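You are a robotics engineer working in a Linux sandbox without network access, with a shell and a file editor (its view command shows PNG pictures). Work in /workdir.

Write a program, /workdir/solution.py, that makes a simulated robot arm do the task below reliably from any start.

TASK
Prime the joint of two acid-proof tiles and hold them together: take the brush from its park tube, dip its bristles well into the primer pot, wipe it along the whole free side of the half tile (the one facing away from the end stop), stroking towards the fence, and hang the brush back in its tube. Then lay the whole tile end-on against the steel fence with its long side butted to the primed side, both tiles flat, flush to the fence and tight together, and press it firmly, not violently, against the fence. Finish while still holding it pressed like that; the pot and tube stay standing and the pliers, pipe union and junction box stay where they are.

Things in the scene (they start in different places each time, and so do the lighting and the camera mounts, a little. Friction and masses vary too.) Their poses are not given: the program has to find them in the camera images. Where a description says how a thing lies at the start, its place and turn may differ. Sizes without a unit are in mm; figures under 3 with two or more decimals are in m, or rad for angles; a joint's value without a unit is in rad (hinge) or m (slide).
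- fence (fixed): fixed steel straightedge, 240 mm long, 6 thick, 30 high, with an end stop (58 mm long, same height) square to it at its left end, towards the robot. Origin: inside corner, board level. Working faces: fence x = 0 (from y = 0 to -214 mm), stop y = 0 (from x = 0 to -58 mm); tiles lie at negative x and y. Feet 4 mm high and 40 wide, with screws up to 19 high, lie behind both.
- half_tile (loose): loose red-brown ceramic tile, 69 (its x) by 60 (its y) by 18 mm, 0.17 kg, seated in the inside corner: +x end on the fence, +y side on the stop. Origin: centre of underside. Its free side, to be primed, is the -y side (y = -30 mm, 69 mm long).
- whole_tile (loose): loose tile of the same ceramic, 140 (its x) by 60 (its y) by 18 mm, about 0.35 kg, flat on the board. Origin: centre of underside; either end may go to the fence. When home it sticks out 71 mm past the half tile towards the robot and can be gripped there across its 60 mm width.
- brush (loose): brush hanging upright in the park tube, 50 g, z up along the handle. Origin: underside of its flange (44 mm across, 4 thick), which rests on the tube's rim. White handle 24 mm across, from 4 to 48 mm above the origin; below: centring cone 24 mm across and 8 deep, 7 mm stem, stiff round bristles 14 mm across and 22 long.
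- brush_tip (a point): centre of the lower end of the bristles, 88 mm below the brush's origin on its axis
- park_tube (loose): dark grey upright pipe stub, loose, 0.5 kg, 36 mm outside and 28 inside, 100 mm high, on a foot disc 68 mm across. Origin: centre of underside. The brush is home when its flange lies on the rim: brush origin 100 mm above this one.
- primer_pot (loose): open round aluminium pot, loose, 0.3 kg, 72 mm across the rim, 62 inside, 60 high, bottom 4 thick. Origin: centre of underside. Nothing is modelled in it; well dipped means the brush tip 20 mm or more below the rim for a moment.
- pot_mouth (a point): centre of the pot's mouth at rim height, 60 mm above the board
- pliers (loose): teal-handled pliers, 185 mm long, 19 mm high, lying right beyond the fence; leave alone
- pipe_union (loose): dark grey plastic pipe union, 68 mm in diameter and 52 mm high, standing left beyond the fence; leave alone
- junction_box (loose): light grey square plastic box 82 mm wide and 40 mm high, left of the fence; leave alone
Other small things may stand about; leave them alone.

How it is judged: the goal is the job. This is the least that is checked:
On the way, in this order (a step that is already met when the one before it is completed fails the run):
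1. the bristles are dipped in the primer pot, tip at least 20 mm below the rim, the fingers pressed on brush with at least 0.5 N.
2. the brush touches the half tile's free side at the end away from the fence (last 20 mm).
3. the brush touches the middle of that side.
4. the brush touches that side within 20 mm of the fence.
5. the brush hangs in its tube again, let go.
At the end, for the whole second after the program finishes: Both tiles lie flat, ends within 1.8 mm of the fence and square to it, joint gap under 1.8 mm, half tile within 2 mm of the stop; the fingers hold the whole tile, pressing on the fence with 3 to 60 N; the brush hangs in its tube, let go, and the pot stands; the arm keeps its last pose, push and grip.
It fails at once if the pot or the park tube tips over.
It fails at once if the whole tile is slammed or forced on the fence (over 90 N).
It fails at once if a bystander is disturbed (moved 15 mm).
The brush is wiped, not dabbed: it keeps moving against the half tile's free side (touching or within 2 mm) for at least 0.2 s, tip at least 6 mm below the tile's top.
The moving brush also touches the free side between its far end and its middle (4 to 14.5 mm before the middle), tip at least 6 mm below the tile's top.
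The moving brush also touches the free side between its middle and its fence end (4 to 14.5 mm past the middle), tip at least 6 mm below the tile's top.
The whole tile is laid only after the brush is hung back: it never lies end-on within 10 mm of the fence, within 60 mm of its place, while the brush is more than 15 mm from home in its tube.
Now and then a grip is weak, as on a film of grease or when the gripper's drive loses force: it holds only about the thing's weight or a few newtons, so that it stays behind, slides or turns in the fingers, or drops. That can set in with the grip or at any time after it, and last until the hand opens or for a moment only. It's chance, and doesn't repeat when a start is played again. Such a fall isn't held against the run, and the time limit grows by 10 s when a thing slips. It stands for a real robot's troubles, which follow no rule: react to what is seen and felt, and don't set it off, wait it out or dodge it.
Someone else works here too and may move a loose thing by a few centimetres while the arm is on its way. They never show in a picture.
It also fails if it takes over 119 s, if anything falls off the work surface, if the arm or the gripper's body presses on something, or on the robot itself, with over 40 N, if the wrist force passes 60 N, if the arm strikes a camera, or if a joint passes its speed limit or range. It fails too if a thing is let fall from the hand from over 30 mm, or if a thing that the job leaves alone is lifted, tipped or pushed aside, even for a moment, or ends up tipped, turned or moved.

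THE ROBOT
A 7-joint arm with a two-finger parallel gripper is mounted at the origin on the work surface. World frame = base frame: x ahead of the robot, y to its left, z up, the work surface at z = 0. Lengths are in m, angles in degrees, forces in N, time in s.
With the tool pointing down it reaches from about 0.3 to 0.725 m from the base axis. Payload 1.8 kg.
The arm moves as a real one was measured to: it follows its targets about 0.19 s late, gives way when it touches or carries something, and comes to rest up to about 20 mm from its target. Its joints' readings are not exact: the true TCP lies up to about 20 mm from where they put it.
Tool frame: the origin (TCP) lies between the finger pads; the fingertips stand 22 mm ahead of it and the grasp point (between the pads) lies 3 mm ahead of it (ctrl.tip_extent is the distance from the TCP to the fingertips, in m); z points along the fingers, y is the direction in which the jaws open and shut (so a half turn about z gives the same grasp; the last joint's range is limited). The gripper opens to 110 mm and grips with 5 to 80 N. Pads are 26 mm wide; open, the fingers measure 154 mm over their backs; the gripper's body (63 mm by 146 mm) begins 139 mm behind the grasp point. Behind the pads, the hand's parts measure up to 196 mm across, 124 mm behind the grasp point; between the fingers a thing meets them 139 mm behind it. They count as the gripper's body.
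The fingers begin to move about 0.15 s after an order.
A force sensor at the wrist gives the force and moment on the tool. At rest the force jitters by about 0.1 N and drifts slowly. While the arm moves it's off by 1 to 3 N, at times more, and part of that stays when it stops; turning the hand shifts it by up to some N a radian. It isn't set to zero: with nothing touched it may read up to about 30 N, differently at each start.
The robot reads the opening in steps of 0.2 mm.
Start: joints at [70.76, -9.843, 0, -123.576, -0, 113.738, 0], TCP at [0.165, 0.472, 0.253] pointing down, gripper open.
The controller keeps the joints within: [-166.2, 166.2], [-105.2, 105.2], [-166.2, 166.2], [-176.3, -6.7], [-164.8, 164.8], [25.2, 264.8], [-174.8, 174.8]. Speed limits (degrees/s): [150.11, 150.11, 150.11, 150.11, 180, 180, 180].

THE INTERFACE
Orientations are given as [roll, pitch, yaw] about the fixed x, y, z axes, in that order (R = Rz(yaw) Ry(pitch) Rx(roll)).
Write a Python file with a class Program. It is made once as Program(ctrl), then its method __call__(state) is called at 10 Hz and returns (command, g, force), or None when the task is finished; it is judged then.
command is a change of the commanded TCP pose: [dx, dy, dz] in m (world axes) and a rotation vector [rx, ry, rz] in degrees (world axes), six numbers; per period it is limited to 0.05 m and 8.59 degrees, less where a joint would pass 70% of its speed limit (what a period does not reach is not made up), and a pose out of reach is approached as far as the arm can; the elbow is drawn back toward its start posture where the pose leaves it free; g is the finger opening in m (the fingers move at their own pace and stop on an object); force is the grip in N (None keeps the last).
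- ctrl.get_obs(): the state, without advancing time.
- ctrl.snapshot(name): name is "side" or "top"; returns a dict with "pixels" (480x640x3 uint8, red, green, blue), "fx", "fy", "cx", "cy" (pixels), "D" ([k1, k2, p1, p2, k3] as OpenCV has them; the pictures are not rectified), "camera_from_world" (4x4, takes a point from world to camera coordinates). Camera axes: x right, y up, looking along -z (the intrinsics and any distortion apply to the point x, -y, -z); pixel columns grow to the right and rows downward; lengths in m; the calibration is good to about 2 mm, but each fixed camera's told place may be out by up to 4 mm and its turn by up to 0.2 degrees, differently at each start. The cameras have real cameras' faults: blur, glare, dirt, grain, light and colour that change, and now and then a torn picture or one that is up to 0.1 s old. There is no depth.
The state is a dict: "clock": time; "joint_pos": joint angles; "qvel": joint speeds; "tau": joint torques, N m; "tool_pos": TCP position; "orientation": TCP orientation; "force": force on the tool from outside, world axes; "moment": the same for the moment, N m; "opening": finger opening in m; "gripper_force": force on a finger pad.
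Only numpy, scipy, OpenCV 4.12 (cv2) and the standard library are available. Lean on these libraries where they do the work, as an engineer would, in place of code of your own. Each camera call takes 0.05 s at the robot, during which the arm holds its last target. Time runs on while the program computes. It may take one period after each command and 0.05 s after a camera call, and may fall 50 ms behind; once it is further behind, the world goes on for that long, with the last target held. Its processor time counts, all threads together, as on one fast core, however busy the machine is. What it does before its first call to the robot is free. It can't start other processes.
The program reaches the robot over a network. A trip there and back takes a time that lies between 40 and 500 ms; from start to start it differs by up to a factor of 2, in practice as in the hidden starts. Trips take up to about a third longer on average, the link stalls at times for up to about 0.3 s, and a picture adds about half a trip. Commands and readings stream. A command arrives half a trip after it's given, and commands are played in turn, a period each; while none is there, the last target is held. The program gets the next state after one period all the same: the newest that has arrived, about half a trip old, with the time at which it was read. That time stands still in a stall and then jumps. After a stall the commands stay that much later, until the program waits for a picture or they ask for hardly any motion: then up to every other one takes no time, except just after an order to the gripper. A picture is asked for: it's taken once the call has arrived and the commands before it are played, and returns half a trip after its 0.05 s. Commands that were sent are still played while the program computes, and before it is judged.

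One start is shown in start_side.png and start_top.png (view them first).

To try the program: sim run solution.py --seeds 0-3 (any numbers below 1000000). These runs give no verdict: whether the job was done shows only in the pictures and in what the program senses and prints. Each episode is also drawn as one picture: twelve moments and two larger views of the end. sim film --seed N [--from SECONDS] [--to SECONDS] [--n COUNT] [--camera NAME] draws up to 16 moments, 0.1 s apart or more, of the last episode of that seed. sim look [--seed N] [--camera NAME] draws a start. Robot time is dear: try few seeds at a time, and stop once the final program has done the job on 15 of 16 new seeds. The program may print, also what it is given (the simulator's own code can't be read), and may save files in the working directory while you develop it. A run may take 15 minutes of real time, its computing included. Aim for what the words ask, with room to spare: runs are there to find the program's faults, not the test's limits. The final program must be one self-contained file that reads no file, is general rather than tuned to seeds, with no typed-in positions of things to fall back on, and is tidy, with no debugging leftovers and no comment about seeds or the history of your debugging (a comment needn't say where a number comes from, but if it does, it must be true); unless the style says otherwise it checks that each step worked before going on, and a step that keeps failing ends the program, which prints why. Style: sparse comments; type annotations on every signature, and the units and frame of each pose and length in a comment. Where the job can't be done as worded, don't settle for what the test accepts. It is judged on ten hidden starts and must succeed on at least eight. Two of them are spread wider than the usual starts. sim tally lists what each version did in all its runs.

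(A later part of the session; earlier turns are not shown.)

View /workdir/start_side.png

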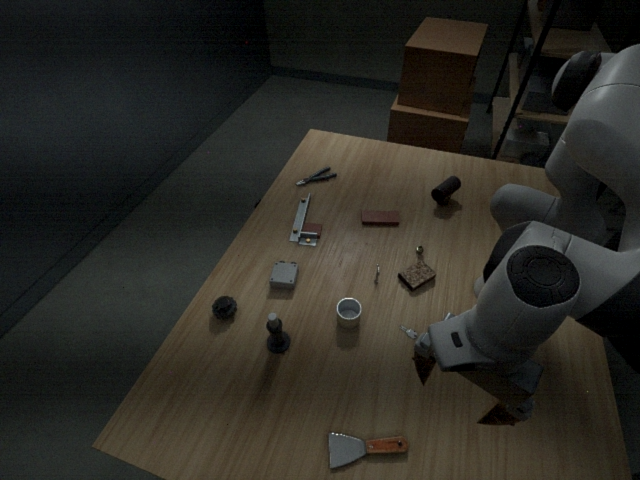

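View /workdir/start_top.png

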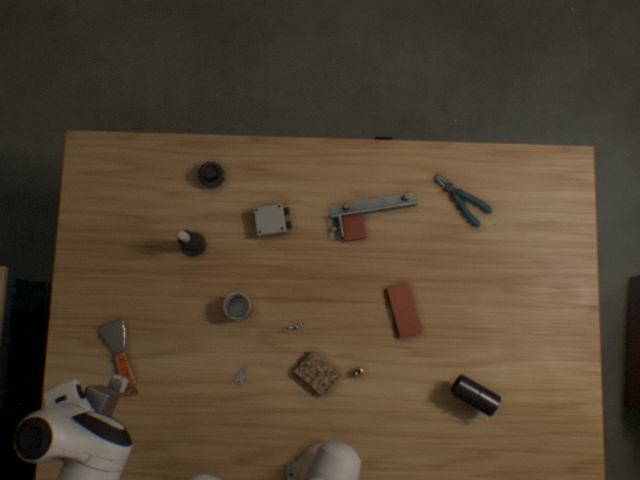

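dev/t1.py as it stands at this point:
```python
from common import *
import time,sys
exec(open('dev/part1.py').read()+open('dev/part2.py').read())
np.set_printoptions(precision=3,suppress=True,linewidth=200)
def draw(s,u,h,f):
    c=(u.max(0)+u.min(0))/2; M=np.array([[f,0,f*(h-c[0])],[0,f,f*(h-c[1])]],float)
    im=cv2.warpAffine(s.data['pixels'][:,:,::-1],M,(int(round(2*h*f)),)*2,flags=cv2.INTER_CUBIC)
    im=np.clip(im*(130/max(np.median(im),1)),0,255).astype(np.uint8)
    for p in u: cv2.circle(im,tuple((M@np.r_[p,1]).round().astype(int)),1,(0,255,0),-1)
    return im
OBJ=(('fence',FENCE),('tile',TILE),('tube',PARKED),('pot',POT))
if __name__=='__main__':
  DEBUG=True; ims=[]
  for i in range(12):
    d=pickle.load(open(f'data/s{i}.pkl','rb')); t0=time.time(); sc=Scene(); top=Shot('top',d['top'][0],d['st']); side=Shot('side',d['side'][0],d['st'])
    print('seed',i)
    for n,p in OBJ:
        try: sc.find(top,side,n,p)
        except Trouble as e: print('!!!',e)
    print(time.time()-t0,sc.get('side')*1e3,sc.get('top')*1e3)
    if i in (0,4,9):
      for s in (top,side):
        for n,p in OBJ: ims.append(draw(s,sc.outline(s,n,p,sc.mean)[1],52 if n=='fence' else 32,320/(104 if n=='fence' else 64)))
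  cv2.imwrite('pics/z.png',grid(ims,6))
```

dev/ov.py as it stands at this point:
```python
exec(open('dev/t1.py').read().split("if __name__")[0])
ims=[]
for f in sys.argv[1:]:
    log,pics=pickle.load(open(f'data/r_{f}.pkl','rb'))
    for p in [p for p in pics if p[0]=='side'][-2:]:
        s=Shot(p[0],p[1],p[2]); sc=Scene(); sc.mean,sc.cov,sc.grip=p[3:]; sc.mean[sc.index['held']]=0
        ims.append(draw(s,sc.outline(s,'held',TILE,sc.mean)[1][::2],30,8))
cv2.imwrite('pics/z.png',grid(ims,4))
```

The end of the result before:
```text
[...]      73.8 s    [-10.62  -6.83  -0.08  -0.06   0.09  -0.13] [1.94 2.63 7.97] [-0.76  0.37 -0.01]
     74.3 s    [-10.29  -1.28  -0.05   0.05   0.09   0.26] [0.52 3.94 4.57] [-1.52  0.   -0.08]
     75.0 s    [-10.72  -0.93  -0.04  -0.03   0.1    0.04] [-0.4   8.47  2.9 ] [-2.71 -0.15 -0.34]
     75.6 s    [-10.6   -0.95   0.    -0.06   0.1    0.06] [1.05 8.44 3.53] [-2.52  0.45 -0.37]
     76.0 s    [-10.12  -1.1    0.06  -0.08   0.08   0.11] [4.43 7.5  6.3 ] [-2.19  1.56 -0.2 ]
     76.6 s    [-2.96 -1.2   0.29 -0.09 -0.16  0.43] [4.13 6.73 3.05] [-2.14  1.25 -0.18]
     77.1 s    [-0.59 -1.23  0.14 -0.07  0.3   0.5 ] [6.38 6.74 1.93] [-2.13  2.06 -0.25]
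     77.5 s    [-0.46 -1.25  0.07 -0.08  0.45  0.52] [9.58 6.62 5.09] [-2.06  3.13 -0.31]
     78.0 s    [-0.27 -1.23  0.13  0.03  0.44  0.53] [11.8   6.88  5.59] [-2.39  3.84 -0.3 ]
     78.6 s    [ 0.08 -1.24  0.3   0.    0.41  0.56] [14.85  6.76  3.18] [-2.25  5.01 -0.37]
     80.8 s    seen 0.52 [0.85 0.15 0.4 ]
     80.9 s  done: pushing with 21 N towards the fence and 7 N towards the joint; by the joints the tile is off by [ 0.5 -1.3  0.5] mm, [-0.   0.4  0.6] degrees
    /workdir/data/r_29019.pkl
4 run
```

```bash
cd /workdir; ls -t data | head -5; cat > dev/ov2.py <<'E'
exec(open('dev/t1.py').read().split("if __name__")[0])
ims=[]
for f in sys.argv[1:]:
    log,pics=pickle.load(open(f'data/r_{f}.pkl','rb')); n=0
    for k,p in enumerate(pics[:-1]):
        if p[0]!='side' or not .015<p[2]['opening']<.026: continue
        s=Shot(p[0],p[1],p[2]); sc=Scene(); sc.mean,sc.cov,sc.grip=pics[k+1][3:]
        u=sc.outline(s,'held',BRUSH,sc.mean)[1]; n+=1
        if n in (1,2,4,5,6): ims.append(draw(s,u[::2],32,6))
cv2.imwrite('pics/z.png',grid(ims,5))
E
python3 dev/ov2.py 29022 29017 29019
```

View /workdir/pics/z.png

```text
r_29017.pkl
r_29019.pkl
r_29022.pkl
r_21382.pkl
r_20812.pkl
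```

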